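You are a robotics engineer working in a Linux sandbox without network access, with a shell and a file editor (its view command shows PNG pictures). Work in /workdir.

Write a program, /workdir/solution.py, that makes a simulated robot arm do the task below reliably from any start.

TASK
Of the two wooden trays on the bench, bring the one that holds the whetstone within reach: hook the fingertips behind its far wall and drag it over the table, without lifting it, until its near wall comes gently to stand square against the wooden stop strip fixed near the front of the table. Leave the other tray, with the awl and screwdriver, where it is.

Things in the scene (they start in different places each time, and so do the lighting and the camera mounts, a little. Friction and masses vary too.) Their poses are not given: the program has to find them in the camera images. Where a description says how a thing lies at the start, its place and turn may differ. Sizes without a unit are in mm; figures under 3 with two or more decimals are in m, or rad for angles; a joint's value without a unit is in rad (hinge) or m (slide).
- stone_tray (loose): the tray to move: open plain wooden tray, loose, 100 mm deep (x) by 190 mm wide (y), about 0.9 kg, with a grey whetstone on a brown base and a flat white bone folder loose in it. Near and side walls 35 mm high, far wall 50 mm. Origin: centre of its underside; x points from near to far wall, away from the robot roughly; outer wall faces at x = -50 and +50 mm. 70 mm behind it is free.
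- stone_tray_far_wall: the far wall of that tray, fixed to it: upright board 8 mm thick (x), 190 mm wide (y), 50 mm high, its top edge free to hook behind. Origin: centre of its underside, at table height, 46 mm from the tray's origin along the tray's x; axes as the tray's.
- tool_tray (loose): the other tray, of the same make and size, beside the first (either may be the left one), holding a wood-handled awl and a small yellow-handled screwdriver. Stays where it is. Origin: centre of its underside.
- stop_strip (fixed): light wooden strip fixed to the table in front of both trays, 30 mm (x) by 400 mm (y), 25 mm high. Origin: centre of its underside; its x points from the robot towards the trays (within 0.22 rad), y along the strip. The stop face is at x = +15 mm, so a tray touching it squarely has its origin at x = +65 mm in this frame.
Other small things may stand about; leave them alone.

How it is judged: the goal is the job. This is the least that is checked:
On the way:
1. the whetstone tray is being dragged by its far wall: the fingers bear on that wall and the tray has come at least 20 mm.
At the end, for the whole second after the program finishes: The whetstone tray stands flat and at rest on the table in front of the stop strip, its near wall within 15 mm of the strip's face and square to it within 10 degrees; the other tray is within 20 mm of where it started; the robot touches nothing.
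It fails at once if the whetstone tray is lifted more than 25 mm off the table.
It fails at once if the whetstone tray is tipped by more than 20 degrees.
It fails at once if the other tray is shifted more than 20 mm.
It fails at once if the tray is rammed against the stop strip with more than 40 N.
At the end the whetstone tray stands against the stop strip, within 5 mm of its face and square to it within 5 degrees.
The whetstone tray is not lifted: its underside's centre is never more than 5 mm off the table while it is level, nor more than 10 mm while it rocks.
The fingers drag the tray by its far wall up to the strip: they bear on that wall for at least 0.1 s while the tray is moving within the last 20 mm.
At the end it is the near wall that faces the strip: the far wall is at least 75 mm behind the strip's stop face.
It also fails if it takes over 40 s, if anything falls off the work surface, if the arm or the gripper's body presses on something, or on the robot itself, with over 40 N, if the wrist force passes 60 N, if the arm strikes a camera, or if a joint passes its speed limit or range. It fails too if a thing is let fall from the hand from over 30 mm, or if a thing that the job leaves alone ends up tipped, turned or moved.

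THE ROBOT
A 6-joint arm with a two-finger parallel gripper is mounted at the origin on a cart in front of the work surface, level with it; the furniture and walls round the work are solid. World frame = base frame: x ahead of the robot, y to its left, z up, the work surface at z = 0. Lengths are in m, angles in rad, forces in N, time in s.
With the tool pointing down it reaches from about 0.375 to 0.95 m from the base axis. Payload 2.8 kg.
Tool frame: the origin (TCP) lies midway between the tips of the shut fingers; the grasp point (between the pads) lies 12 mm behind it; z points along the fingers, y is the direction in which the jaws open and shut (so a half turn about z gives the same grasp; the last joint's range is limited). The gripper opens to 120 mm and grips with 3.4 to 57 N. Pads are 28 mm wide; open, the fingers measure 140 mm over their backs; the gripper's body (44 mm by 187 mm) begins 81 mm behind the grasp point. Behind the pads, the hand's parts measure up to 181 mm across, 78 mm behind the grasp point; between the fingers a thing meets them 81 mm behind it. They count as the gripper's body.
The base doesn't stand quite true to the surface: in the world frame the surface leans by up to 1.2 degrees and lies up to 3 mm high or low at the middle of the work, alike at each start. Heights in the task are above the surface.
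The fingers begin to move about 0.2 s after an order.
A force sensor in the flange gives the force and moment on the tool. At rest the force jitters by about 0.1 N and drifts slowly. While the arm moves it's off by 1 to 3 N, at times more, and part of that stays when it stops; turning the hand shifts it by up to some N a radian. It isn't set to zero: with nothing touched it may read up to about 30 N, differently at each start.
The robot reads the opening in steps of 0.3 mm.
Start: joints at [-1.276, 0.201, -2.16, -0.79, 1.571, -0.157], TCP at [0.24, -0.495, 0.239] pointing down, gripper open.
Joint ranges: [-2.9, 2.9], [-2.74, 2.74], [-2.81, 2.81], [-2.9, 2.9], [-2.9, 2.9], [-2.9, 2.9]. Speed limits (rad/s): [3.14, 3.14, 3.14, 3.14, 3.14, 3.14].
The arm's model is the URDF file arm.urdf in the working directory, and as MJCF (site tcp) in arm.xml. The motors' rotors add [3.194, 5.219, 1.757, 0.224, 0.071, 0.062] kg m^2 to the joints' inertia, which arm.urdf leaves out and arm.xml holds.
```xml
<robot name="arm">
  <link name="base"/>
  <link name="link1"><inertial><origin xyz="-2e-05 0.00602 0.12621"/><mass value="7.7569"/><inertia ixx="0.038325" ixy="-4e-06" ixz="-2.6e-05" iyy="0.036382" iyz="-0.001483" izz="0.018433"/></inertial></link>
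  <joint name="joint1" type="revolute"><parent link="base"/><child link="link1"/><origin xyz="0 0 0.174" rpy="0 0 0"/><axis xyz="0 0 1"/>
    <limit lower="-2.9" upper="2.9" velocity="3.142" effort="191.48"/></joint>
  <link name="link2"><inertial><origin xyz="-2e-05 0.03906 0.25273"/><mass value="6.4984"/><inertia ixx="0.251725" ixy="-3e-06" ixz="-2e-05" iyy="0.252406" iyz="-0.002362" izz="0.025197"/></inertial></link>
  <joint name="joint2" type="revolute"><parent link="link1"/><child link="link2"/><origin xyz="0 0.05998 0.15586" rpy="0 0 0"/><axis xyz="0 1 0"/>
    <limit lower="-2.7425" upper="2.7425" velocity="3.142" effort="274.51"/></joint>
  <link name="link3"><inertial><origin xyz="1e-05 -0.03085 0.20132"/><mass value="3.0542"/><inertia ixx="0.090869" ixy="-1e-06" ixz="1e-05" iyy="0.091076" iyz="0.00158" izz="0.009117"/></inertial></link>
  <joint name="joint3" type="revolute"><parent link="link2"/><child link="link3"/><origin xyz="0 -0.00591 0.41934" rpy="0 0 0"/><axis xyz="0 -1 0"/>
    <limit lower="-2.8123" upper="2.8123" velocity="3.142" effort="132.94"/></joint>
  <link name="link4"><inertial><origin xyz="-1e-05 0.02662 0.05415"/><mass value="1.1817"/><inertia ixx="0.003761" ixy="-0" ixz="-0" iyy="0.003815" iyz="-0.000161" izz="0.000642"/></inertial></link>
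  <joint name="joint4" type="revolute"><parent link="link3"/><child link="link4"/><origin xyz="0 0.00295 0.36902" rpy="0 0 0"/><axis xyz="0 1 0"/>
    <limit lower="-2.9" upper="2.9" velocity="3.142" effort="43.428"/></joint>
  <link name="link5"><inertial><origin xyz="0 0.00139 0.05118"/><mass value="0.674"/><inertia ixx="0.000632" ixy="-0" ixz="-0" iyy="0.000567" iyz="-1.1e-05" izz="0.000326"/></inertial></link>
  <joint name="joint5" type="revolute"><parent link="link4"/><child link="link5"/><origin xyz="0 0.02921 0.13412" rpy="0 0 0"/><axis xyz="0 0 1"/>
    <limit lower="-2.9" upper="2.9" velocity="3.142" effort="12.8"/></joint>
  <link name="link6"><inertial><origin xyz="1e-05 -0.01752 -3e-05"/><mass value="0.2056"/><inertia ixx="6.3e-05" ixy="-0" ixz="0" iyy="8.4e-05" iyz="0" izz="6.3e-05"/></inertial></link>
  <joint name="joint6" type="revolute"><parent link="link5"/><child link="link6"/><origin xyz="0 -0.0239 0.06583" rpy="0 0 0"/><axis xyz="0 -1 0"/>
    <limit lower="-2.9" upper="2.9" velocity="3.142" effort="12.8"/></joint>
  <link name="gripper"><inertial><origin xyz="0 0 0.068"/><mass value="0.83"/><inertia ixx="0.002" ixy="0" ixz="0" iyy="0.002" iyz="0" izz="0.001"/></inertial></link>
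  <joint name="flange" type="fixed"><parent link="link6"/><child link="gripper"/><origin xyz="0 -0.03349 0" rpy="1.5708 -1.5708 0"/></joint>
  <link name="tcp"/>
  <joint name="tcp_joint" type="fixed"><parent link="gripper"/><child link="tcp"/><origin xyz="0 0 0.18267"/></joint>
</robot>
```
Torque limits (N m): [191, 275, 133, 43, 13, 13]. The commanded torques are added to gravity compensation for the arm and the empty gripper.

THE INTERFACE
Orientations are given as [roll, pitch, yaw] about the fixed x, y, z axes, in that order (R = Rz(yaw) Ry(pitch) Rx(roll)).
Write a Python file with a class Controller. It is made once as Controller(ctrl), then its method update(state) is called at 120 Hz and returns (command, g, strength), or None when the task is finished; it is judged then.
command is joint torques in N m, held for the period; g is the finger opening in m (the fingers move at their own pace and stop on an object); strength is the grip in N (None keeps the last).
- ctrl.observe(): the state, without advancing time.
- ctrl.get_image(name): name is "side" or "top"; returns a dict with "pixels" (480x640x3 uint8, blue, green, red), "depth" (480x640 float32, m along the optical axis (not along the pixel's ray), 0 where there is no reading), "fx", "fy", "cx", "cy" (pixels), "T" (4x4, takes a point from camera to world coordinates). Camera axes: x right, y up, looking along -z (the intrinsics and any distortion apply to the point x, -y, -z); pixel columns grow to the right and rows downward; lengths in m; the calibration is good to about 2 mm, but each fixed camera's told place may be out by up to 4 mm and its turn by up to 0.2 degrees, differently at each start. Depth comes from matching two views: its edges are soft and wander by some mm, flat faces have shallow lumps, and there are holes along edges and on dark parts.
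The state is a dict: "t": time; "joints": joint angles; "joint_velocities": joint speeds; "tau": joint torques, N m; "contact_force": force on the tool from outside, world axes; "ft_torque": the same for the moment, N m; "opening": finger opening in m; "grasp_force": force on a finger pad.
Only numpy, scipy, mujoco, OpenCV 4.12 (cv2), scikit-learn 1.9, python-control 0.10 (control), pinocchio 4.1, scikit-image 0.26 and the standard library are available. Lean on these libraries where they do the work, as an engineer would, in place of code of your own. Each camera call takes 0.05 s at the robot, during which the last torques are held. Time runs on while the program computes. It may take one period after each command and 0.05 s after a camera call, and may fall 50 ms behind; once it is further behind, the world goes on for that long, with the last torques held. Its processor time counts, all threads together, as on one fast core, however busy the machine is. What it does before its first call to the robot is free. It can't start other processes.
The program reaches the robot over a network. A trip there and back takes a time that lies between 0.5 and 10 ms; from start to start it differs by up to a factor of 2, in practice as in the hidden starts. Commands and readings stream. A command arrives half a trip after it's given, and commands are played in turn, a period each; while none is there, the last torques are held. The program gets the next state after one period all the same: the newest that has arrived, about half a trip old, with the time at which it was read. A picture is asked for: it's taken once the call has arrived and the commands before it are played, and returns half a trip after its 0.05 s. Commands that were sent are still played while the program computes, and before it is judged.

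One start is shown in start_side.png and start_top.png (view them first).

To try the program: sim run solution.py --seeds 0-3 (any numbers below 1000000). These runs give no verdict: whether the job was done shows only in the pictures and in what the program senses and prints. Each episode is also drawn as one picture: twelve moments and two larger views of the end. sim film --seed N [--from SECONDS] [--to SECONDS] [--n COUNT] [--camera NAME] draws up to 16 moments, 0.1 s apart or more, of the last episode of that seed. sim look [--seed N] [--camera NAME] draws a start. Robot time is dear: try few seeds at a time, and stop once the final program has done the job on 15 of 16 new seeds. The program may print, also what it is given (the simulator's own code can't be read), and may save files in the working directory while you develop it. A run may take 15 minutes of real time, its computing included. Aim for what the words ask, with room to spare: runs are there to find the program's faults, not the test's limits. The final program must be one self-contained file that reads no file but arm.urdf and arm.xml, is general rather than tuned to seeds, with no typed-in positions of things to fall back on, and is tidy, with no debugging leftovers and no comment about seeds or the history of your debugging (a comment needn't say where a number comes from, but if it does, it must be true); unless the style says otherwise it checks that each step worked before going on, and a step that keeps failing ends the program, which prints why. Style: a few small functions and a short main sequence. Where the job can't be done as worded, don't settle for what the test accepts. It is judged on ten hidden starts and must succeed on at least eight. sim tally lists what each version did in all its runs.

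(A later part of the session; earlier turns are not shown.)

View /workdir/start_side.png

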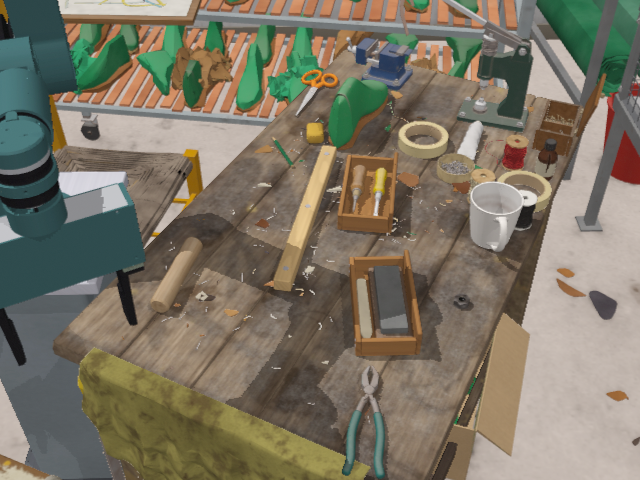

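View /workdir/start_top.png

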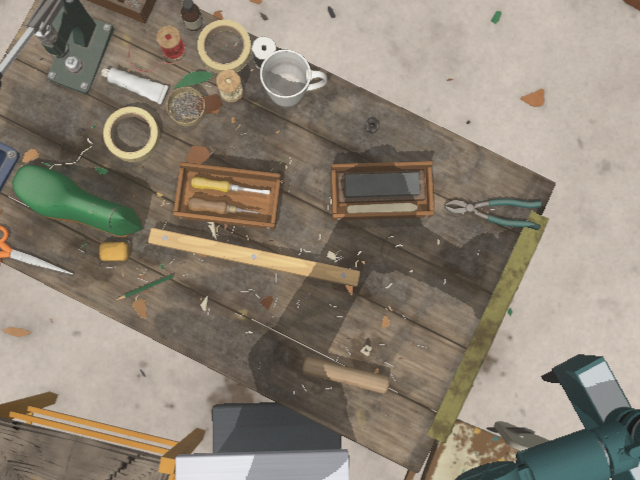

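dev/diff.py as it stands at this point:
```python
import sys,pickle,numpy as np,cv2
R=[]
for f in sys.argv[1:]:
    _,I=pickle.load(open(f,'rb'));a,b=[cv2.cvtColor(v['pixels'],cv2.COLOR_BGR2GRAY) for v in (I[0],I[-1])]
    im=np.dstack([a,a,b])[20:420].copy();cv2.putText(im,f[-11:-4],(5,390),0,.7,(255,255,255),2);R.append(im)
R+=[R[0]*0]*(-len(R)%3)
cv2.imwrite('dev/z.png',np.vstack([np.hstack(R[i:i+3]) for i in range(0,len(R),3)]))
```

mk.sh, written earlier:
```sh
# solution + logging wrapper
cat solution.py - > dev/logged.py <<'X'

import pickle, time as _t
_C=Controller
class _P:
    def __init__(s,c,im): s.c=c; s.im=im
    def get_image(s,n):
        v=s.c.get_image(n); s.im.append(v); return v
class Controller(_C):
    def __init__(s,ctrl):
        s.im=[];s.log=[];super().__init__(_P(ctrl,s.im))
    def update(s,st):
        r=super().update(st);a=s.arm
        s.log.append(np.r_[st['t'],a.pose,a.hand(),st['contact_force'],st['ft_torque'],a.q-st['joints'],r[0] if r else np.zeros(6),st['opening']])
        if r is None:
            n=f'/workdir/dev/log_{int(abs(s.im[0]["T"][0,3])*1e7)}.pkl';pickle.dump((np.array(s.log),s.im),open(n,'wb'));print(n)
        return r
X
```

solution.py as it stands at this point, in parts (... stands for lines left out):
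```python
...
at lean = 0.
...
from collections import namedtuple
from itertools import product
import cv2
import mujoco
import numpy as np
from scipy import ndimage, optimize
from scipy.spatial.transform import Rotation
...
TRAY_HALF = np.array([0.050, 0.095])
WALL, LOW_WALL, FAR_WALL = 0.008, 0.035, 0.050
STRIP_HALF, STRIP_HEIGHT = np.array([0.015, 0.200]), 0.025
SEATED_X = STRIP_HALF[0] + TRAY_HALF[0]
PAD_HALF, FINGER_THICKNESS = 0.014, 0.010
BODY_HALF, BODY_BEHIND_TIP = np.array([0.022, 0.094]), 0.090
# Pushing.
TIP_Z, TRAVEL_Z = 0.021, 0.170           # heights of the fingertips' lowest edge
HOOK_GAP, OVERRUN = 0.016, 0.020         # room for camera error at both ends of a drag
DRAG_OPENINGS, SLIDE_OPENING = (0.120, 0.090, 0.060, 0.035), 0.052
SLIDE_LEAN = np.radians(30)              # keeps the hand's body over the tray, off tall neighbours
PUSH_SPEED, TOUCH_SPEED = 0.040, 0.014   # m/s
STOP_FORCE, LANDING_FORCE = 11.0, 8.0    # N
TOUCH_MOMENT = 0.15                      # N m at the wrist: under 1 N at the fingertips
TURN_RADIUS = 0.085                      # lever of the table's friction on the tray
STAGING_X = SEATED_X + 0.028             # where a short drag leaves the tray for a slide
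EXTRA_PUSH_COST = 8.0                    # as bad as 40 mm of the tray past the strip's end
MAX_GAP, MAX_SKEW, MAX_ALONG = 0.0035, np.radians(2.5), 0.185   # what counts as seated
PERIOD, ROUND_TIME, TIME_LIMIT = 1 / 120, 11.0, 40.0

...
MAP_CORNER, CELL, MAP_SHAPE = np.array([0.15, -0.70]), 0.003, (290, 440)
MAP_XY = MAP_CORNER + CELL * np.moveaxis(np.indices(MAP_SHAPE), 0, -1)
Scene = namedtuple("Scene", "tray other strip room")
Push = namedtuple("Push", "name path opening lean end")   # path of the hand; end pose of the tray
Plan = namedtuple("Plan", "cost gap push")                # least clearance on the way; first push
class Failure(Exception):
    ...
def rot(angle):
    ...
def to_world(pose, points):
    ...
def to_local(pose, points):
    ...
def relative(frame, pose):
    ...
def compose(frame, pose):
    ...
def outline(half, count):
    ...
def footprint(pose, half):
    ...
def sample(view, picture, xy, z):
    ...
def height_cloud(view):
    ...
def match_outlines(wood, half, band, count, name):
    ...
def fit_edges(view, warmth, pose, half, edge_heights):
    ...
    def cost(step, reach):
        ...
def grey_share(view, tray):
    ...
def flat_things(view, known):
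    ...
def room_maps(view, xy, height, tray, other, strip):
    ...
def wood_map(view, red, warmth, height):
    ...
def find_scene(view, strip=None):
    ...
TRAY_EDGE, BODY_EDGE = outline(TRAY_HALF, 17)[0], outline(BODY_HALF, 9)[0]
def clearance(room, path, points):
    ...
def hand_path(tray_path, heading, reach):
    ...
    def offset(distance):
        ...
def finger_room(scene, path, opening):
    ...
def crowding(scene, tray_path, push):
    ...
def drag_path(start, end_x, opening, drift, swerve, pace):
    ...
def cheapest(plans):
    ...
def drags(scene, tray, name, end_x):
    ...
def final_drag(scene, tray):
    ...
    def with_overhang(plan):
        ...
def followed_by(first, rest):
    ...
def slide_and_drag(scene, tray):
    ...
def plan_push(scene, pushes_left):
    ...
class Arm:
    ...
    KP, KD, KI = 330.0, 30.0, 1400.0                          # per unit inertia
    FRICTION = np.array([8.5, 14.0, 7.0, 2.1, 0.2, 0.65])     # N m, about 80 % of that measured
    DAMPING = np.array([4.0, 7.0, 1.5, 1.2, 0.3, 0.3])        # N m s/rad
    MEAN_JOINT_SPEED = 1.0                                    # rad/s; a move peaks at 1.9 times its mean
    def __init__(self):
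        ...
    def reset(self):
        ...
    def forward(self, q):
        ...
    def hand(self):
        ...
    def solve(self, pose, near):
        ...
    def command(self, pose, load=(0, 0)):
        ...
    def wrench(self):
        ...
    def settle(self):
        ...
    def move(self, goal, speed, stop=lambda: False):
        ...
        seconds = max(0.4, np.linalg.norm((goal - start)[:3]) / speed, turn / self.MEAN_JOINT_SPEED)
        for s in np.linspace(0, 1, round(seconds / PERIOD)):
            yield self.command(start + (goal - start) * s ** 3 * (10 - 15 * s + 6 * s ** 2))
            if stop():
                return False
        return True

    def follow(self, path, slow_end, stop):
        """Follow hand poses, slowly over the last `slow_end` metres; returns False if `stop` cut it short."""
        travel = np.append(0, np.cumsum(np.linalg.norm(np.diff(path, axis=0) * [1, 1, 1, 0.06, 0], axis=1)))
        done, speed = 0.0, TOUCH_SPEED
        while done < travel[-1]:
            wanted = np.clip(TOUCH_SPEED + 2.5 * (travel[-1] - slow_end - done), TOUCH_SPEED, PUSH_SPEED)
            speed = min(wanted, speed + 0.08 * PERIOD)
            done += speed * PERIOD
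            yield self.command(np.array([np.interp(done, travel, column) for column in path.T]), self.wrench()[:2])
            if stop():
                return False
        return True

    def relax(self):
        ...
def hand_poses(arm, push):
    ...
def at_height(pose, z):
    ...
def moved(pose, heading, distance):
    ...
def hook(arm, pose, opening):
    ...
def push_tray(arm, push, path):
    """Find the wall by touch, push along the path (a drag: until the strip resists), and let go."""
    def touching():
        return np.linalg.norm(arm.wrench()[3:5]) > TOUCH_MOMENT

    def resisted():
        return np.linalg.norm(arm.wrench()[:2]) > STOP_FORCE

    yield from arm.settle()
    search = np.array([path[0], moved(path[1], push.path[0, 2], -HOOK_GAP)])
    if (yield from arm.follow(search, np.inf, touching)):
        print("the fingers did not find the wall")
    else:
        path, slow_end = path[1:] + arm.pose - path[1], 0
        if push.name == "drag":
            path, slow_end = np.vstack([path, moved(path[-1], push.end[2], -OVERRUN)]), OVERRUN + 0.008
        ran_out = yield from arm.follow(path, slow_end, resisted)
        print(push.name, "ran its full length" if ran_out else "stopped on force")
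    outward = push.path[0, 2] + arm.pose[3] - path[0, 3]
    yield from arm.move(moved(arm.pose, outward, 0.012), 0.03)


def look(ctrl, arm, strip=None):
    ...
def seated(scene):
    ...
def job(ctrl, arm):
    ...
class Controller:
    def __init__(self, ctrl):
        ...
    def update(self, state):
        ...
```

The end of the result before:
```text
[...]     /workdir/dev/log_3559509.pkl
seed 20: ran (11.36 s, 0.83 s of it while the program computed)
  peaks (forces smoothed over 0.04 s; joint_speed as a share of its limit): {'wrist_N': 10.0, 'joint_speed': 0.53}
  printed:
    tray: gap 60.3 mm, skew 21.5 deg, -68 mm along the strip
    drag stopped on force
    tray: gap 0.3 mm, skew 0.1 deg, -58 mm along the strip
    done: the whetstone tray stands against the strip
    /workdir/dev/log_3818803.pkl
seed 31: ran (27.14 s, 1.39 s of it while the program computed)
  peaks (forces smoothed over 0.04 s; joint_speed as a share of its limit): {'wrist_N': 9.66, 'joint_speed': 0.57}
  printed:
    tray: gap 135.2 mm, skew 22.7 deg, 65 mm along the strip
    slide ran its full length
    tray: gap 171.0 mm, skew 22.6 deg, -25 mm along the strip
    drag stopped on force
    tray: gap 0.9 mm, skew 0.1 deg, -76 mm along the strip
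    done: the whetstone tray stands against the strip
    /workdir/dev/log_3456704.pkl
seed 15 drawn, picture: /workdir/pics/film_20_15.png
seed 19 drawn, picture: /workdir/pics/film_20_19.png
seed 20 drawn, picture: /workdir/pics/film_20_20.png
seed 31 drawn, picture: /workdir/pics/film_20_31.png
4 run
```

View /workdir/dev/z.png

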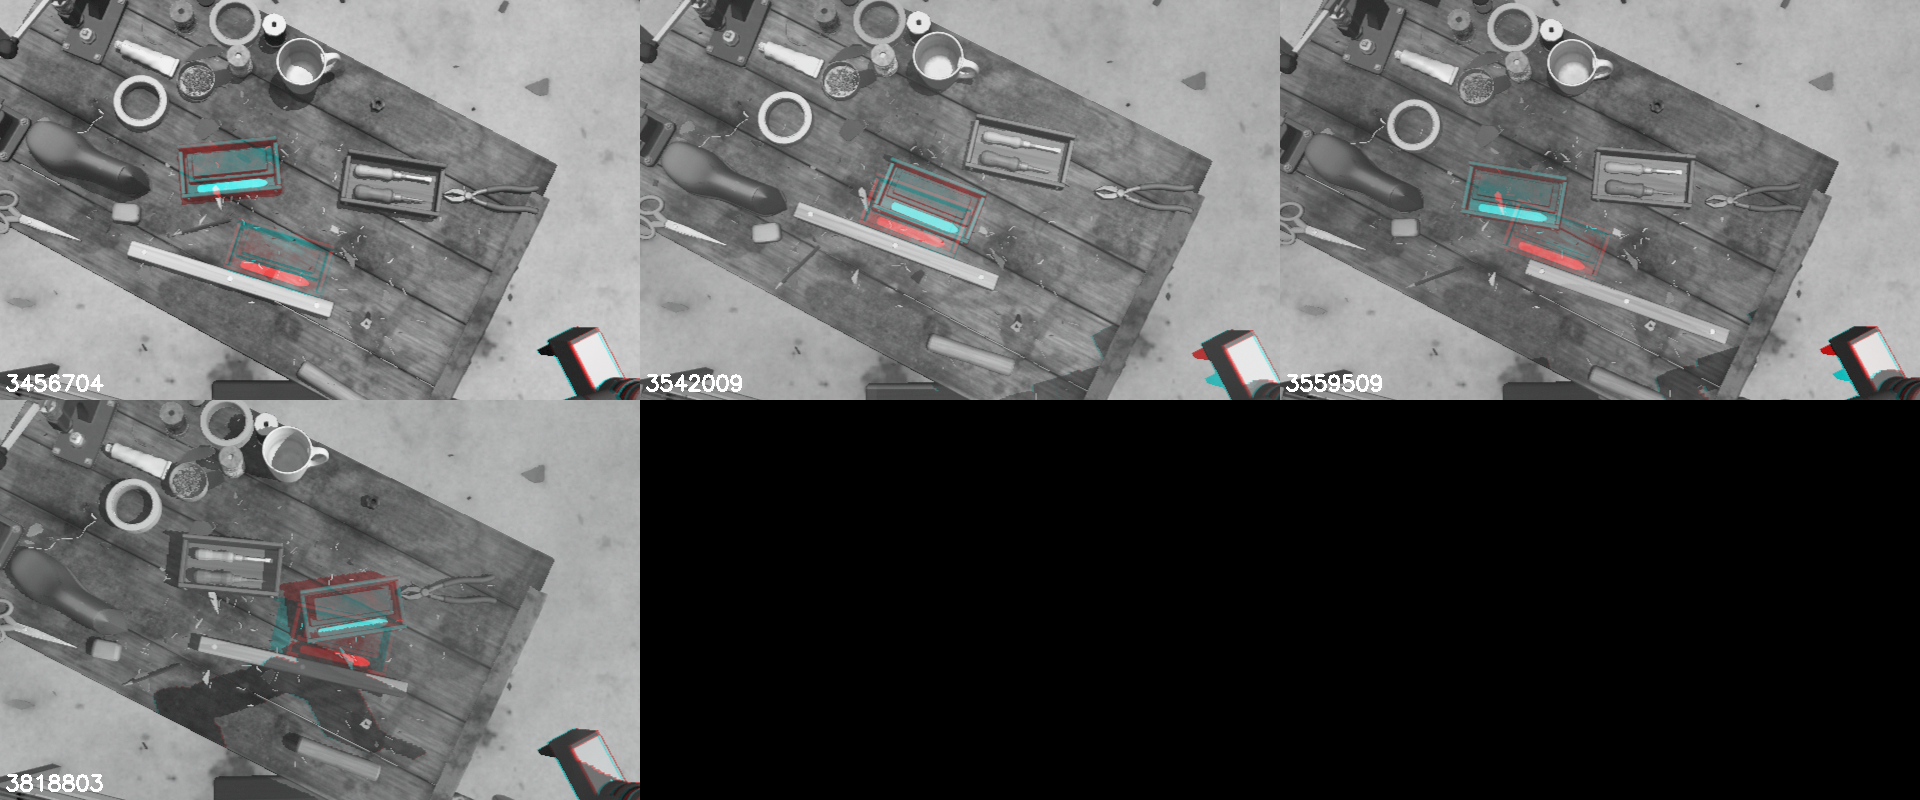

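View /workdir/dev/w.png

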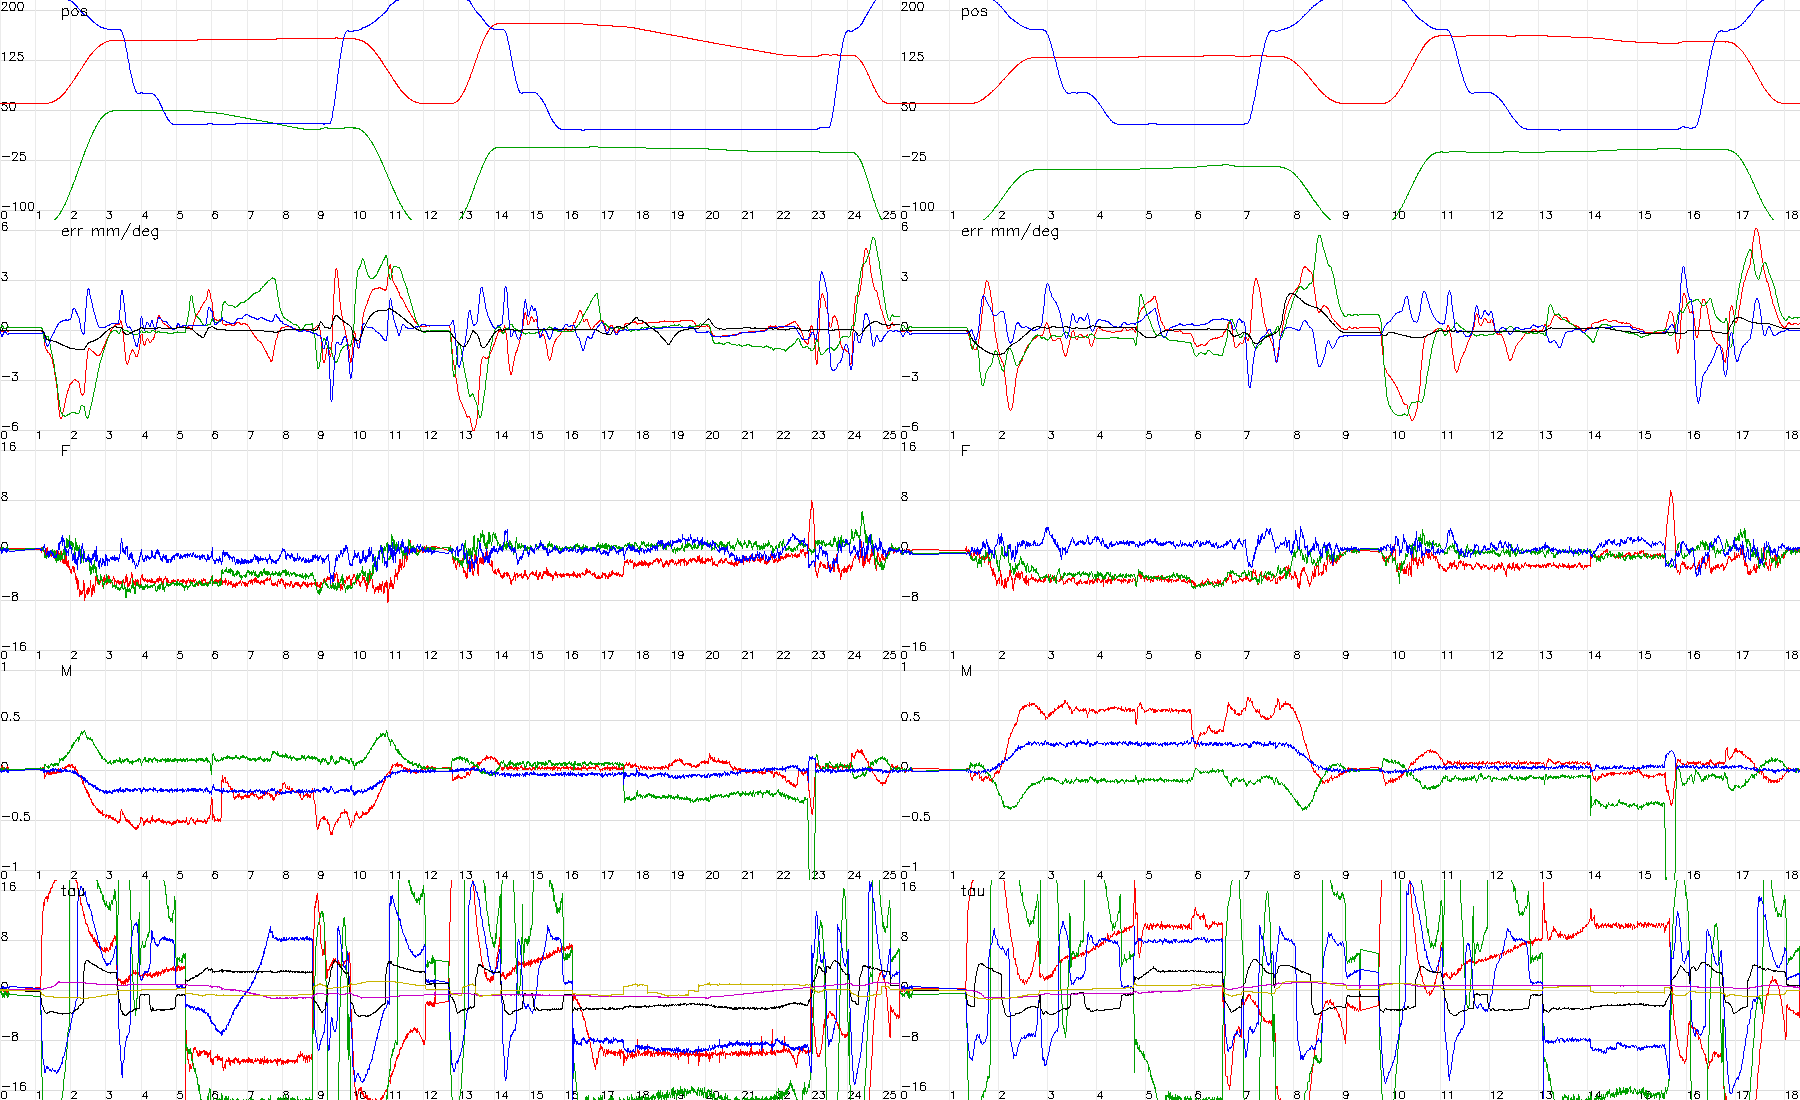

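```bash
cd /workdir; python3 - <<'E'
s=open('solution.py').read()
def rep(a,b):
    global s
    assert a in s,a
    s=s.replace(a,b)
rep("def follow(self, path, slow_end, stop):","def follow(self, path, slow_end=0.0, stop=lambda: False, speed=0.0):")
rep("done, speed = 0.0, TOUCH_SPEED","done = 0.0")
rep("arm.follow(path, slow_end, resisted)","arm.follow(path, slow_end, resisted, TOUCH_SPEED)")
rep("yield from arm.move(moved(arm.pose, outward, 0.012), 0.03)","yield from arm.follow(np.array([arm.pose, moved(arm.pose, outward, 0.012)]))")
rep("        return np.linalg.norm(arm.wrench()[3:5]) > TOUCH_MOMENT","        under_way = np.linalg.norm(arm.pose - search[0]) > 0.003   # starting off jolts the sensor\n        return under_way and np.linalg.norm(arm.wrench()[3:5]) > TOUCH_MOMENT")
rep("TOUCH_MOMENT = 0.15","TOUCH_MOMENT = 0.13")
open('solution.py','w').write(s)
s=open('dev/mk.sh').read().replace("st['opening']])","st['opening'],a.wrench()])");open('dev/mk.sh','w').write(s)
E
cat > dev/m.py <<'E'
import sys,pickle,numpy as np
np.set_printoptions(precision=2,suppress=True,linewidth=200)
for f in sys.argv[1:]:
    L,_=pickle.load(open(f,'rb'));W=L[:,28:34];low=L[:,3]<.0335
    v=np.r_[0,np.linalg.norm(np.diff(L[:,1:3],axis=0),axis=1)]>1e-7
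    for s in np.where(low[1:]&v[1:]&~v[:-1]&(np.abs(np.diff(L[:,3]))<1e-7))[0]+1:
        e=s+np.argmax(~low[s:]);d=np.linalg.norm(L[s:e,1:3]-L[s,1:3],axis=1);m=np.linalg.norm(W[s:e,3:5],axis=1);F=np.linalg.norm(W[s:e,:2],axis=1)
        c=np.argmax((m>.13)&(d>.003));p=np.argmax(F);z=(L[s:e,7]-L[s:e,3])*1e3;on=np.where(m[c:]>.13)[0]+c;on=on[on<p+40]
        print(f[-11:-4],f'touch at {d[c]*1e3:.1f}mm free M max {m[25:c-3].max(initial=0):.2f} pushing M {np.median(m[c:c+40]):.2f} slideF {np.median(F[c:max(p,c+1)]):.1f} maxF before stop {F[:max(p-50,1)].max():.1f} peak {F.max():.1f} Fz {W[s:e,2][on].min():.1f}..{W[s:e,2][on].max():.1f} rise {z[on].max()-z[c]:.1f}mm')
E
sh dev/mk.sh; cp dev/log_* dev/old; rm dev/log_*; sim run dev/logged.py --seeds 8,26,29,34; python3 dev/diff.py dev/log_*; python3 dev/m.py dev/log_*
```

View /workdir/dev/z.png

```text
seed 8: ran (27.46 s, 1.42 s of it while the program computed)
  peaks (forces smoothed over 0.04 s; joint_speed as a share of its limit): {'wrist_N': 12.24, 'joint_speed': 0.6}
  printed:
    tray: gap 158.5 mm, skew 11.7 deg, 266 mm along the strip
    slide ran its full length
    tray: gap 173.3 mm, skew 11.7 deg, 194 mm along the strip
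    drag stopped on force
    tray: gap 0.3 mm, skew -0.0 deg, 109 mm along the strip
    done: the whetstone tray stands against the strip
    /workdir/dev/log_3507982.pkl
seed 26: ran (12.24 s, 0.94 s of it while the program computed)
  peaks (forces smoothed over 0.04 s; joint_speed as a share of its limit): {'wrist_N': 10.2, 'joint_speed': 0.51}
  printed:
    tray: gap 68.5 mm, skew 28.5 deg, -22 mm along the strip
    drag stopped on force
    tray: gap 0.5 mm, skew -0.2 deg, -53 mm along the strip
    done: the whetstone tray stands against the strip
    /workdir/dev/log_3562402.pkl
seed 29: ran (15.46 s, 0.83 s of it while the program computed)
  peaks (forces smoothed over 0.04 s; joint_speed as a share of its limit): {'wrist_N': 8.33, 'joint_speed': 0.56}
  printed:
    tray: gap 216.0 mm, skew 11.2 deg, -151 mm along the strip
    drag stopped on force
    tray: gap 0.2 mm, skew 0.1 deg, -98 mm along the strip
    done: the whetstone tray stands against the strip
    /workdir/dev/log_3742231.pkl
seed 34: ran (20.47 s, 1.25 s of it while the program computed)
  peaks (forces smoothed over 0.04 s; joint_speed as a share of its limit): {'wrist_N': 11.19, 'joint_speed': 0.56}
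  printed:
    tray: gap 30.1 mm, skew -0.5 deg, 198 mm along the strip
    slide ran its full length
    tray: gap 28.6 mm, skew -0.2 deg, 170 mm along the strip
    drag stopped on force
    tray: gap 0.1 mm, skew 0.3 deg, 158 mm along the strip
    done: the whetstone tray stands against the strip
    /workdir/dev/log_3775851.pkl
seed 8 drawn, picture: /workdir/pics/film_24_8.png
seed 26 drawn, picture: /workdir/pics/film_24_26.png
seed 29 drawn, picture: /workdir/pics/film_24_29.png
seed 34 drawn, picture: /workdir/pics/film_24_34.png
4 run
3507982 touch at 14.9mm free M max 0.04 pushing M 0.35 slideF 2.1 maxF before stop 0.9 peak 2.8 Fz -1.5..0.3 rise 0.4mm
3507982 touch at 14.3mm free M max 0.03 pushing M 0.33 slideF 1.1 maxF before stop 2.6 peak 12.0 Fz -2.4..2.1 rise 0.2mm
3562402 touch at 11.1mm free M max 0.04 pushing M 0.51 slideF 3.1 maxF before stop 4.2 peak 11.9 Fz -2.5..2.0 rise 0.3mm
3742231 touch at 12.4mm free M max 0.05 pushing M 0.32 slideF 2.9 maxF before stop 4.4 peak 11.8 Fz -1.9..3.7 rise 1.0mm
3775851 touch at 11.9mm free M max 0.04 pushing M 0.63 slideF 2.7 maxF before stop 1.0 peak 3.3 Fz -0.1..3.3 rise 0.0mm
3775851 touch at 13.4mm free M max 0.04 pushing M 0.35 slideF 2.3 maxF before stop 2.9 peak 11.9 Fz -2.3..0.7 rise 0.5mm
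```

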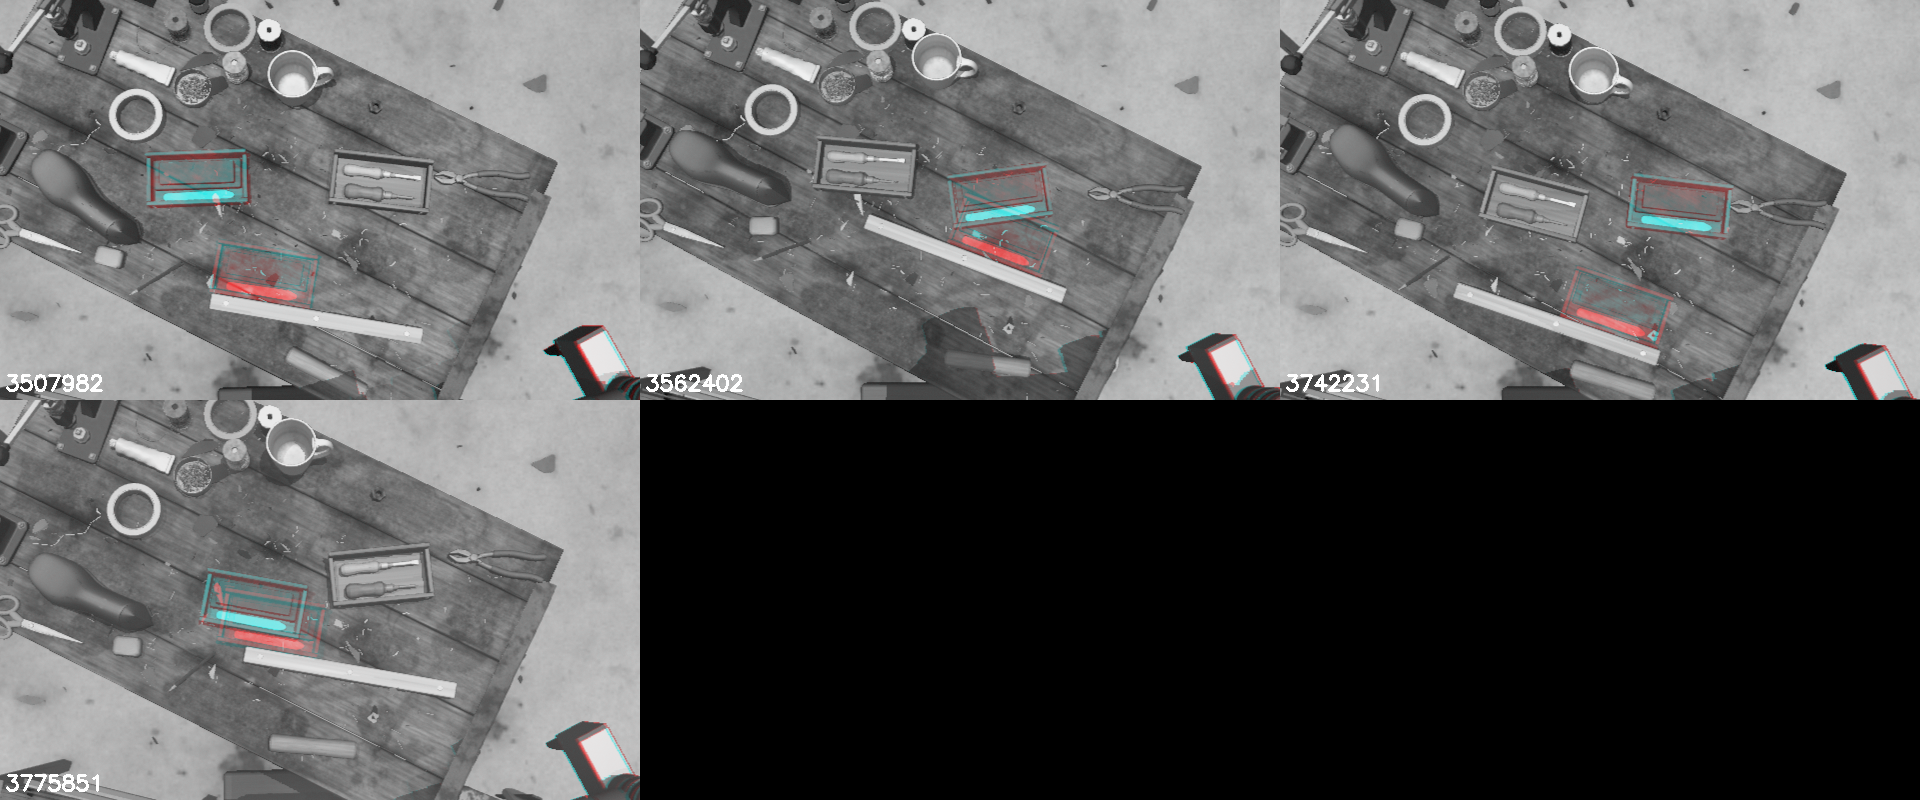

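```bash
cd /workdir; cat solution.py; awk 'length>120' solution.py
```

```text
"""Drag the whetstone tray by its far wall until it stands square against the stop strip.

Each round looks at the bench from above, plans one push with both fingertips on a
wall of the tray, makes it under a force guard and parks the arm for the next look.
The push is the drag by the far wall. Only if no drag can end clear of other things and
well in front of the strip is the tray first slid sideways by a side wall.

Planar poses are (x, y, yaw); hand poses are (x, y, z, yaw, lean), the tool pointing down
at lean = 0.
"""
from collections import namedtuple
from itertools import product

import cv2
import mujoco
import numpy as np
from scipy import ndimage, optimize
from scipy.spatial.transform import Rotation

# Sizes of the things and of the hand (m).
TRAY_HALF = np.array([0.050, 0.095])
WALL, LOW_WALL, FAR_WALL = 0.008, 0.035, 0.050
STRIP_HALF, STRIP_HEIGHT = np.array([0.015, 0.200]), 0.025
SEATED_X = STRIP_HALF[0] + TRAY_HALF[0]
PAD_HALF, FINGER_THICKNESS = 0.014, 0.010
BODY_HALF, BODY_BEHIND_TIP = np.array([0.022, 0.094]), 0.090

# Pushing.
TIP_Z, TRAVEL_Z = 0.021, 0.170           # heights of the fingertips' lowest edge
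HOOK_GAP, OVERRUN = 0.016, 0.020         # room for camera error at both ends of a drag
DRAG_OPENINGS, SLIDE_OPENING = (0.120, 0.090, 0.060, 0.035), 0.052
SLIDE_LEAN = np.radians(30)              # keeps the hand's body over the tray, off tall neighbours
PUSH_SPEED, TOUCH_SPEED = 0.040, 0.014   # m/s
STOP_FORCE, LANDING_FORCE = 11.0, 8.0    # N
TOUCH_MOMENT = 0.13                      # N m at the wrist: under 1 N at the fingertips
TURN_RADIUS = 0.085                      # lever of the table's friction on the tray
STAGING_X = SEATED_X + 0.028             # where a short drag leaves the tray for a slide
EXTRA_PUSH_COST = 8.0                    # as bad as 40 mm of the tray past the strip's end
MAX_GAP, MAX_SKEW, MAX_ALONG = 0.0035, np.radians(2.5), 0.185   # what counts as seated
PERIOD, ROUND_TIME, TIME_LIMIT = 1 / 120, 11.0, 40.0

# Map of the arm's working area.
MAP_CORNER, CELL, MAP_SHAPE = np.array([0.15, -0.70]), 0.003, (290, 440)
MAP_XY = MAP_CORNER + CELL * np.moveaxis(np.indices(MAP_SHAPE), 0, -1)

Scene = namedtuple("Scene", "tray other strip room")
Push = namedtuple("Push", "name path opening lean end")   # path of the hand; end pose of the tray
Plan = namedtuple("Plan", "cost gap push")                # least clearance on the way; first push


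class Failure(Exception):
    """A step did not work; the message says why."""


# ---------------------------------------------------------------- planar geometry

def rot(angle):
    c, s = np.cos(angle), np.sin(angle)
    return np.moveaxis(np.array([[c, -s], [s, c]]), (0, 1), (-2, -1))


def to_world(pose, points):
    """Points (n, 2) fixed to a pose, or to each pose of a path, in the outer frame."""
    return points @ rot(-pose[..., 2]) + pose[..., None, :2]


def to_local(pose, points):
    return (points - pose[:2]) @ rot(pose[2])


def relative(frame, pose):
    return np.append(to_local(frame, pose[:2]), pose[2] - frame[2])


def compose(frame, pose):
    xy = to_world(frame, pose[..., None, :2])[..., 0, :]
    return np.concatenate([xy, frame[..., 2:] + pose[..., 2:]], axis=-1)


def outline(half, count):
    """Points along a rectangle's far, near, left and right edges, and their normals."""
    normals = np.repeat([[1, 0], [-1, 0], [0, 1], [0, -1]], count, axis=0)
    along = np.tile(np.linspace(-1, 1, count), 4)[:, None]
    return (normals + along * np.abs(normals[:, ::-1])) * half, normals


def footprint(pose, half):
    return (np.abs(to_local(pose, MAP_XY)) <= half).all(-1)


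# ---------------------------------------------------------------- seeing

def sample(view, picture, xy, z):
    """Values of a picture where the world points (xy, z) appear in it."""
    points = np.concatenate([xy, np.broadcast_to(z, xy.shape[:-1])[..., None]], axis=-1)
    x, y, w = np.moveaxis((points - view["T"][:3, 3]) @ view["T"][:3, :3], -1, 0)
    u, v = np.atleast_2d(view["cx"] - view["fx"] * x / w, view["cy"] + view["fy"] * y / w)
    return cv2.remap(picture, np.float32(u), np.float32(v), cv2.INTER_LINEAR)


def height_cloud(view):
    """Each pixel's world x, y and its height above the plane fitted to the bench top."""
    depth = cv2.medianBlur(view["depth"], 5)
    v, u = np.indices(depth.shape)
    rays = np.dstack([(u - view["cx"]) / view["fx"], (view["cy"] - v) / view["fy"], -np.ones(u.shape)])
    cloud = (rays * depth[..., None]) @ view["T"][:3, :3].T + view["T"][:3, 3]
    points, plane = cloud[::5, ::5].reshape(-1, 3), np.zeros(3)
    terms = np.c_[points[:, :2], np.ones(len(points))]
    for band in (0.030, 0.015, 0.008, 0.005, 0.005):
        on = np.abs(points[:, 2] - terms @ plane) < band
        plane = np.linalg.lstsq(terms[on], points[on, 2], rcond=None)[0]
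    height = cloud[..., 2] - cloud[..., :2] @ plane[:2] - plane[2]
    return cloud[..., :2], np.float32(np.where(depth > 0, height, 0))


def match_outlines(wood, half, band, count, name):
    """Rough poses of the rectangles whose rim is wood and whose surround is not."""
    n = int((np.hypot(*half) + 0.02) / CELL)
    grid = CELL * np.moveaxis(np.mgrid[-n:n + 1, -n:n + 1], 0, -1)
    yaws, scores = np.radians(np.arange(-48, 49, 3)), []
    for yaw in yaws:
        out = (np.abs(grid @ rot(yaw)) - half).max(-1)
        rim, surround = (out <= 0) & (out > -band), (out > 0.003) & (out < 0.012)
        kernel = np.float32(rim / rim.sum() - surround / surround.sum())
        scores.append(cv2.filter2D(wood, -1, kernel, borderType=cv2.BORDER_CONSTANT))
    best, poses = np.max(scores, 0), []
    for _ in range(count):
        cell = np.unravel_index(best.argmax(), MAP_SHAPE)
        if best[cell] < 0.45:
            raise Failure(f"cannot find {name}")
        poses.append(np.append(MAP_XY[cell], yaws[np.argmax([s[cell] for s in scores])]))
        best[footprint(poses[-1], 1.7 * half)] = 0
    return poses


def fit_edges(view, warmth, pose, half, edge_heights):
    """Refine a pose on the colour step across the four top edges."""
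    points, normals = outline(half, 40)
    z, lengths = np.repeat(edge_heights, 40), np.abs(normals) @ half[::-1]
    scale = np.array([1, 1, 1 / half[1]])

    def cost(step, reach):
        inner, outer = (sample(view, warmth, to_world(pose + step * scale, points + s * normals), z)[0]
                        for s in (-reach, reach))
        return np.average(outer - inner, weights=lengths)

    step = min(product((0, -0.004, 0.004), repeat=3), key=lambda guess: cost(guess, 0.004))
    for reach in (0.004, 0.002):
        options = dict(initial_simplex=step + reach * np.eye(4, 3), xatol=1e-4, fatol=0.05)
        step = optimize.minimize(cost, step, (reach,), "Nelder-Mead", options=options).x
    return pose + step * scale


def grey_share(view, tray):
    """Share of a tray's inside that is as colourless as the whetstone."""
    inside = to_world(tray, np.moveaxis(np.mgrid[-0.04:0.04:20j, -0.08:0.08:40j], 0, -1))
    hsv = cv2.cvtColor(sample(view, view["pixels"], inside, LOW_WALL), cv2.COLOR_BGR2HSV)
    return np.mean(hsv[..., 1] < 60)


def flat_things(view, known):
    """Map of tools too flat to show in depth: cool-coloured parts and the bright metal joined to them."""
    picture = sample(view, view["pixels"], MAP_XY, 0.005)
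    blue, green, red = np.moveaxis(np.float32(picture), -1, 0)
    blobs, _ = ndimage.label((green > 1.05 * red + 3) & ~known, np.ones((3, 3)))
    cool = (blobs > 0) & (np.bincount(blobs.ravel())[blobs] >= 20)
    bench = np.float32(cv2.medianBlur(picture, 41))
    metal = (blue > 1.25 * bench[..., 0]) & (blue / (red + 1) > 1.07 * bench[..., 0] / (bench[..., 2] + 1))
    parts = cool | (metal & ~known)
    return parts & ndimage.binary_dilation(cool, iterations=35, mask=ndimage.binary_dilation(parts, iterations=2))


def room_maps(view, xy, height, tray, other, strip):
    """Signed distance to what the tray, the fingers and the hand's body could each run into."""
    cells = np.rint((xy - MAP_CORNER) / CELL).astype(int)
    valid = ((cells >= 0) & (cells < MAP_SHAPE)).all(-1)
    tops = np.zeros(MAP_SHAPE, np.float32)
    np.maximum.at(tops, tuple(cells[valid].T), height[valid])
    flat = flat_things(view, footprint(tray, TRAY_HALF + 0.002) | footprint(strip, STRIP_HALF + 0.004))
    for pose, half in ((tray, TRAY_HALF), (other, TRAY_HALF), (strip, STRIP_HALF)):
        tops[footprint(pose, half + [0.026, 0.015])] = 0   # their blurred depth edges
    standing = ndimage.binary_opening(tops > 0.013) | footprint(other, TRAY_HALF)
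    blocked = dict(tray=standing | flat, fingers=standing | footprint(strip, STRIP_HALF), body=tops > 0.085)
    distance = ndimage.distance_transform_edt
    return {part: CELL * (distance(~cells) - distance(cells)) for part, cells in blocked.items()}


def wood_map(view, red, warmth, height):
    """How much each cell looks like raised, planed wood: warmer than the bench, in glare or in shade."""
    bench, tint = np.abs(height) < 0.005, warmth / (red + 10)
    in_glare = (warmth / np.median(warmth[bench]) - 1.3) / 0.6
    in_shade = (tint - np.median(tint[bench]) - 0.03) / 0.10
    wood = np.clip(np.maximum(in_glare, in_shade), 0, 1) * np.clip(height / 0.008, 0, 1)
    return sample(view, wood, MAP_XY, LOW_WALL)


def find_scene(view, strip=None):
    """Poses of both trays and, unless it is known already, of the strip."""
    xy, height = height_cloud(view)
    blue, _, red = np.moveaxis(np.float32(view["pixels"]), -1, 0)
    warmth = red - blue
    wood = wood_map(view, red, warmth, height)
    trays = [fit_edges(view, warmth, pose, TRAY_HALF, [FAR_WALL] + [LOW_WALL] * 3)
             for pose in match_outlines(wood, TRAY_HALF, WALL, 2, "both trays")]
    other, tray = sorted(trays, key=lambda pose: grey_share(view, pose))
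    if grey_share(view, tray) - grey_share(view, other) < 0.15:
        raise Failure("cannot tell which tray holds the whetstone")
    if strip is None:
        rough, = match_outlines(wood, STRIP_HALF, STRIP_HALF[0], 1, "the stop strip")
        strip = fit_edges(view, warmth, rough, STRIP_HALF, [STRIP_HEIGHT] * 4)
    return Scene(tray, other, strip, room_maps(view, xy, height, tray, other, strip))


# ---------------------------------------------------------------- planning

TRAY_EDGE, BODY_EDGE = outline(TRAY_HALF, 17)[0], outline(BODY_HALF, 9)[0]


def clearance(room, path, points):
    """Least distance to an obstacle at each pose of a path."""
    cells = (to_world(path, points) - MAP_CORNER) / CELL
    return ndimage.map_coordinates(room, np.moveaxis(cells, -1, 0), order=1, mode="nearest").min(-1)


def hand_path(tray_path, heading, reach):
    """Hand poses that keep the fingers on the wall facing `heading`, led in from HOOK_GAP behind it."""
    def offset(distance):
        return np.array([distance * np.cos(heading), distance * np.sin(heading), heading])
    return np.vstack([compose(tray_path[0], offset(reach + PAD_HALF + HOOK_GAP)),
                      compose(tray_path, offset(reach + PAD_HALF))])


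def finger_room(scene, path, opening):
    fingers = outline(np.array([PAD_HALF, opening / 2 + FINGER_THICKNESS]), 9)[0]
    return clearance(scene.room["fingers"], path, fingers)


def crowding(scene, tray_path, push):
    """Cost of passing close to things, and the least clearance on the way."""
    body = BODY_EDGE * [np.cos(push.lean), 1] - [BODY_BEHIND_TIP * np.sin(push.lean), 0]
    beside_tray = clearance(scene.room["tray"], tray_path, TRAY_EDGE)
    beside_tray += max(0, 0.012 - beside_tray[0])   # close at the outset: only coming closer counts
    gaps = np.concatenate([beside_tray, finger_room(scene, push.path, push.opening),
                           clearance(scene.room["body"], push.path, body)])
    edge = to_local(scene.strip, to_world(tray_path, TRAY_EDGE))
    into_strip = np.minimum(STRIP_HALF[0] - edge[..., 0], STRIP_HALF[1] + 0.01 - np.abs(edge[..., 1])).max()
    near = np.sum(np.maximum(0, 1 - gaps / 0.025) ** 3) + 200 * max(0, 1 - gaps.min() / 0.012) ** 2
    return near + (max(0, into_strip) / 0.004) ** 2, gaps.min()


def drag_path(start, end_x, opening, drift, swerve, pace):
    """Tray poses in the strip's frame up to `end_x`, and how hard they are to steer.

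    The tray moves at the angle `drift` to its own heading while its yaw, with an extra
    `swerve` half way, is brought to zero: the higher the `pace`, the earlier.
    """
    s = np.linspace(0, 1, 17)
    x = start[0] + s * min(end_x - start[0], -0.001)
    yaw = start[2] * (1 - s) ** pace + swerve * np.sin(np.pi * s) ** 2
    course = (yaw[1:] + yaw[:-1]) / 2 + drift
    y = start[1] + np.append(0, np.cumsum(np.diff(x) * np.tan(course)))
    # Both fingers stay on the wall while the line of the push passes between them.
    turn_rate = np.diff(yaw) * np.cos(course) / -np.diff(x)
    push_line = TURN_RADIUS ** 2 * turn_rate + TRAY_HALF[0] * np.tan(drift)
    effort = np.mean(np.minimum(np.abs(push_line) / (opening / 2), 2.5) ** 3)
    return np.c_[x, y, yaw], effort + 3 * drift ** 2 + 10 * swerve ** 2


def cheapest(plans):
    return min(plans, key=lambda plan: plan.cost)


def drags(scene, tray, name, end_x):
    """Drags of various shapes, with the fingers as far apart as the room behind the tray allows."""
    hooked = hand_path(tray[None], 0, TRAY_HALF[0])
    opening = max(DRAG_OPENINGS, key=lambda width: min(finger_room(scene, hooked, width).min(), 0.015))
    for shape in product(np.radians([0, -10, 10, -20, 20]), np.radians([0, -10, 10]), (1, 1.4, 2)):
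        local, effort = drag_path(relative(scene.strip, tray), end_x, opening, *shape)
        path = compose(scene.strip, local)
        push = Push(name, hand_path(path, 0, TRAY_HALF[0]), opening, 0, path[-1])
        cost, gap = crowding(scene, path, push)
        yield Plan(cost + effort, gap, push)


def final_drag(scene, tray):
    """The best drag to the strip, counting against it what would stick out past the strip's end."""
    def with_overhang(plan):
        along = abs(relative(scene.strip, plan.push.end)[1])
        overhang = max(0, along + TRAY_HALF[1] - STRIP_HALF[1])
        return plan._replace(cost=plan.cost + ((overhang / 0.020) ** 3 if along < MAX_ALONG else np.inf))
    return cheapest(map(with_overhang, drags(scene, tray, "drag", SEATED_X)))


def followed_by(first, rest):
    return Plan(first.cost + EXTRA_PUSH_COST + rest.cost, min(first.gap, rest.gap), first.push)


def slide_and_drag(scene, tray):
    """The best slide along the tray's own y, with the drag that follows it."""
    # The leaning fingers meet the top edge of the side wall.
    reach = TRAY_HALF[1] + (LOW_WALL - TIP_Z) * np.tan(SLIDE_LEAN) + PAD_HALF * (np.cos(SLIDE_LEAN) - 1)
    plans = []
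    for side in (-1, 1):
        for shift in np.arange(0.015, 0.19, 0.015):
            path = compose(tray, np.outer(np.linspace(0, shift, 9), [0, side, 0]))
            push = Push("slide", hand_path(path, -side * np.pi / 2, reach), SLIDE_OPENING, SLIDE_LEAN, path[-1])
            cost, gap = crowding(scene, path, push)
            plans.append(followed_by(Plan(cost + 10 * shift, gap, push), final_drag(scene, push.end)))
            if gap < 0:
                break
    return cheapest(plans)


def plan_push(scene, pushes_left):
    """The first push of the best way to the strip."""
    if pushes_left < 1:
        raise Failure("the tray is not against the strip and there is no time for another push")
    best = final_drag(scene, scene.tray)
    if best.cost > EXTRA_PUSH_COST and pushes_left >= 2:
        best = cheapest([best, slide_and_drag(scene, scene.tray)])
    far_off = relative(scene.strip, scene.tray)[0] > STAGING_X + 0.010
    if best.cost > 2 * EXTRA_PUSH_COST and pushes_left >= 3 and far_off:
        first = cheapest(drags(scene, scene.tray, "short drag", STAGING_X))
        best = cheapest([best, followed_by(first, slide_and_drag(scene, first.push.end))])
    if best.gap < -CELL or np.isinf(best.cost):
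        raise Failure("there is no free way to bring the tray in front of the strip")
    return best.push


# ---------------------------------------------------------------- moving

class Arm:
    """Joint servo; its motions are generators that yield one command per period."""

    KP, KD, KI = 330.0, 30.0, 1400.0                          # per unit inertia
    FRICTION = np.array([8.5, 14.0, 7.0, 2.1, 0.2, 0.65])     # N m, about 80 % of that measured
    DAMPING = np.array([4.0, 7.0, 1.5, 1.2, 0.3, 0.3])        # N m s/rad
    MEAN_JOINT_SPEED = 1.0                                    # rad/s; a move peaks at 1.9 times its mean

    def __init__(self):
        self.model = mujoco.MjModel.from_xml_path("arm.xml")
        self.data = mujoco.MjData(self.model)
        self.state, self.opening = None, DRAG_OPENINGS[0]
        self.jacobian, self.inertia, self.zero = np.zeros((6, 6)), np.zeros((6, 6)), np.zeros(6)

    def reset(self):
        """Take the measured joints as the reference."""
        self.q, self.dq, self.integral = self.state["joints"].copy(), np.zeros(6), np.zeros(6)
        self.pose = self.hand()
        self.offset = self.q - self.solve(self.pose, self.q)   # faded out as the arm moves

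    def forward(self, q):
        self.data.qpos[:] = q
        mujoco.mj_forward(self.model, self.data)
        return self.data.site_xpos[0].copy(), self.data.site_xmat[0].reshape(3, 3).copy()

    def hand(self):
        """The measured hand pose, its lean left out."""
        position, R = self.forward(self.state["joints"])
        return np.r_[position, np.arctan2(R[1, 0], R[0, 0]), 0]

    def solve(self, pose, near):
        """Joints for a hand pose close to that of the joints `near`."""
        q, J = near.copy(), self.jacobian
        goal = Rotation.from_euler("xyz", [np.pi, -pose[4], pose[3]]).as_matrix()
        for _ in range(2):
            position, R = self.forward(q)
            mujoco.mj_jacSite(self.model, self.data, J[:3], J[3:], 0)
            q += np.linalg.solve(J, np.append(pose[:3] - position, Rotation.from_matrix(goal @ R.T).as_rotvec()))
        return q

    def command(self, pose, load=(0, 0)):
        """One period of tracking; a horizontal `load` on the fingertips is kept from raising them."""
        self.offset *= np.exp(-np.linalg.norm(pose - self.pose) / 0.05)
        q = self.solve(pose, self.q) + self.offset
        dq = (q - self.q) / PERIOD
        ddq = np.clip((dq - self.dq) / PERIOD, -6, 6)
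        error = self.q - self.state["joints"]
        self.integral += error * PERIOD
        wanted = ddq + self.KP * error + self.KD * (self.dq - self.state["joint_velocities"]) + self.KI * self.integral
        for row, unit in zip(self.inertia, np.eye(6)):
            mujoco.mj_mulM(self.model, self.data, row, unit)
        torque = self.inertia @ wanted + self.FRICTION * np.tanh(dq / 0.004) + self.DAMPING * dq
        rise = self.jacobian[:3] @ np.linalg.solve(self.inertia, self.jacobian[2])
        torque -= self.jacobian[2] * (rise[:2] @ load) / rise[2]
        self.q, self.dq, self.pose = q, dq, pose
        return torque, self.opening, None

    def wrench(self):
        """Force and moment on the tool since the last `settle`."""
        return np.r_[self.state["contact_force"], self.state["ft_torque"]] - self.zero

    def settle(self):
        """Stay put for a moment and zero the wrist sensor."""
        readings = []
        for _ in range(30):
            yield self.command(self.pose)
            readings.append(self.wrench())
        self.zero += np.mean(readings[-12:], axis=0)

    def move(self, goal, speed, stop=lambda: False):
        """Smooth straight move at a mean speed the joints allow; returns False if `stop` cut it short."""
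        start, joints = self.pose, [self.q]
        for pose in np.linspace(start, goal, 9)[1:]:
            joints.append(self.solve(pose, joints[-1]))
        turn = 8 * np.abs(np.diff(joints, axis=0)).max()
        seconds = max(0.4, np.linalg.norm((goal - start)[:3]) / speed, turn / self.MEAN_JOINT_SPEED)
        for s in np.linspace(0, 1, round(seconds / PERIOD)):
            yield self.command(start + (goal - start) * s ** 3 * (10 - 15 * s + 6 * s ** 2))
            if stop():
                return False
        return True

    def follow(self, path, slow_end=0.0, stop=lambda: False, speed=0.0):
        """Follow hand poses, slowly over the last `slow_end` metres; returns False if `stop` cut it short."""
        travel = np.append(0, np.cumsum(np.linalg.norm(np.diff(path, axis=0) * [1, 1, 1, 0.06, 0], axis=1)))
        done = 0.0
        while done < travel[-1]:
            wanted = np.clip(TOUCH_SPEED + 2.5 * (travel[-1] - slow_end - done), TOUCH_SPEED, PUSH_SPEED)
            speed = min(wanted, speed + 0.08 * PERIOD)
            done += speed * PERIOD
            yield self.command(np.array([np.interp(done, travel, column) for column in path.T]), self.wrench()[:2])
            if stop():
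                return False
        return True

    def relax(self):
        """Come to rest and leave the arm to gravity compensation, so that the program may think."""
        yield from self.settle()
        yield np.zeros(6), self.opening, None


# ---------------------------------------------------------------- the job

def hand_poses(arm, push):
    """The push as hand poses, with the half turn of the hand that spares the last joint."""
    z = TIP_Z + PAD_HALF * np.sin(push.lean)
    path = np.array([[x, y, z, yaw, push.lean] for x, y, yaw in push.path])
    if push.lean:   # rise a little on the way, lest the leaning fingers wedge the tray down
        path[1:, 2] += 0.02 * np.linalg.norm(path[1:, :2] - path[1, :2], axis=1)
    swing = np.arctan2(path[0, 1], path[0, 0]) - np.arctan2(arm.pose[1], arm.pose[0])
    half_turns = round((arm.pose[3] + swing - path[0, 3]) / np.pi)
    path[:, 3] += np.pi * half_turns
    path[:, 4] *= (-1) ** half_turns
    return path


def at_height(pose, z):
    return np.r_[pose[:2], z, pose[3:]]


def moved(pose, heading, distance):
    return pose + distance * np.array([np.cos(heading), np.sin(heading), 0, 0, 0])


def hook(arm, pose, opening):
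    """Lower the fingertips behind the wall; returns False if they land on something."""
    arm.opening = opening
    yield from arm.move(at_height(pose, TRAVEL_Z), 0.45)
    yield from arm.move(at_height(pose, FAR_WALL + 0.025), 0.15)
    yield from arm.settle()
    if np.linalg.norm((arm.hand() - arm.pose)[:3]) > 0.005 or abs(arm.state["opening"] - opening) > 0.005:
        return False
    return (yield from arm.move(pose, 0.06, lambda: arm.wrench()[2] > LANDING_FORCE))


def push_tray(arm, push, path):
    """Find the wall by touch, push along the path (a drag: until the strip resists), and let go."""
    def touching():
        under_way = np.linalg.norm(arm.pose - search[0]) > 0.003   # starting off jolts the sensor
        return under_way and np.linalg.norm(arm.wrench()[3:5]) > TOUCH_MOMENT

    def resisted():
        return np.linalg.norm(arm.wrench()[:2]) > STOP_FORCE

    yield from arm.settle()
    search = np.array([path[0], moved(path[1], push.path[0, 2], -HOOK_GAP)])
    if (yield from arm.follow(search, np.inf, touching)):
        print("the fingers did not find the wall")
    else:
        path, slow_end = path[1:] + arm.pose - path[1], 0
        if push.name == "drag":
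            path, slow_end = np.vstack([path, moved(path[-1], push.end[2], -OVERRUN)]), OVERRUN + 0.008
        ran_out = yield from arm.follow(path, slow_end, resisted, TOUCH_SPEED)
        print(push.name, "ran its full length" if ran_out else "stopped on force")
    outward = push.path[0, 2] + arm.pose[3] - path[0, 3]
    yield from arm.follow(np.array([arm.pose, moved(arm.pose, outward, 0.012)]))


def look(ctrl, arm, strip=None):
    for _ in range(3):
        yield from arm.relax()
        try:
            return find_scene(ctrl.get_image("top"), strip)
        except Failure as failure:
            reason = failure
    raise reason


def seated(scene):
    x, y, skew = relative(scene.strip, scene.tray)
    print(f"tray: gap {1e3 * (x - SEATED_X):.1f} mm, skew {np.degrees(skew):.1f} deg, {1e3 * y:.0f} mm along the strip")
    return abs(x - SEATED_X) < MAX_GAP and abs(skew) < MAX_SKEW and abs(y) < MAX_ALONG


def job(ctrl, arm):
    arm.reset()
    park = arm.pose
    first = scene = yield from look(ctrl, arm)
    while not seated(scene):
        push = plan_push(scene, (TIME_LIMIT - arm.state["t"]) // ROUND_TIME)
        path = hand_poses(arm, push)
        if (yield from hook(arm, path[0], push.opening)):
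            yield from push_tray(arm, push, path)
        else:
            print("the fingers did not get down behind the wall")
        yield from arm.move(at_height(arm.pose, TRAVEL_Z), 0.22)
        yield from arm.move(park, 0.45)
        scene = yield from look(ctrl, arm, first.strip)
        if np.linalg.norm((scene.other - first.other)[:2]) > 0.010:
            raise Failure("the other tray has moved")
    print("done: the whetstone tray stands against the strip")


class Controller:
    def __init__(self, ctrl):
        cv2.setNumThreads(1)
        self.arm = Arm()
        self.steps = job(ctrl, self.arm)

    def update(self, state):
        self.arm.state = state
        try:
            return next(self.steps, None)
        except Failure as failure:
            print("stopped:", failure)
            return None
```

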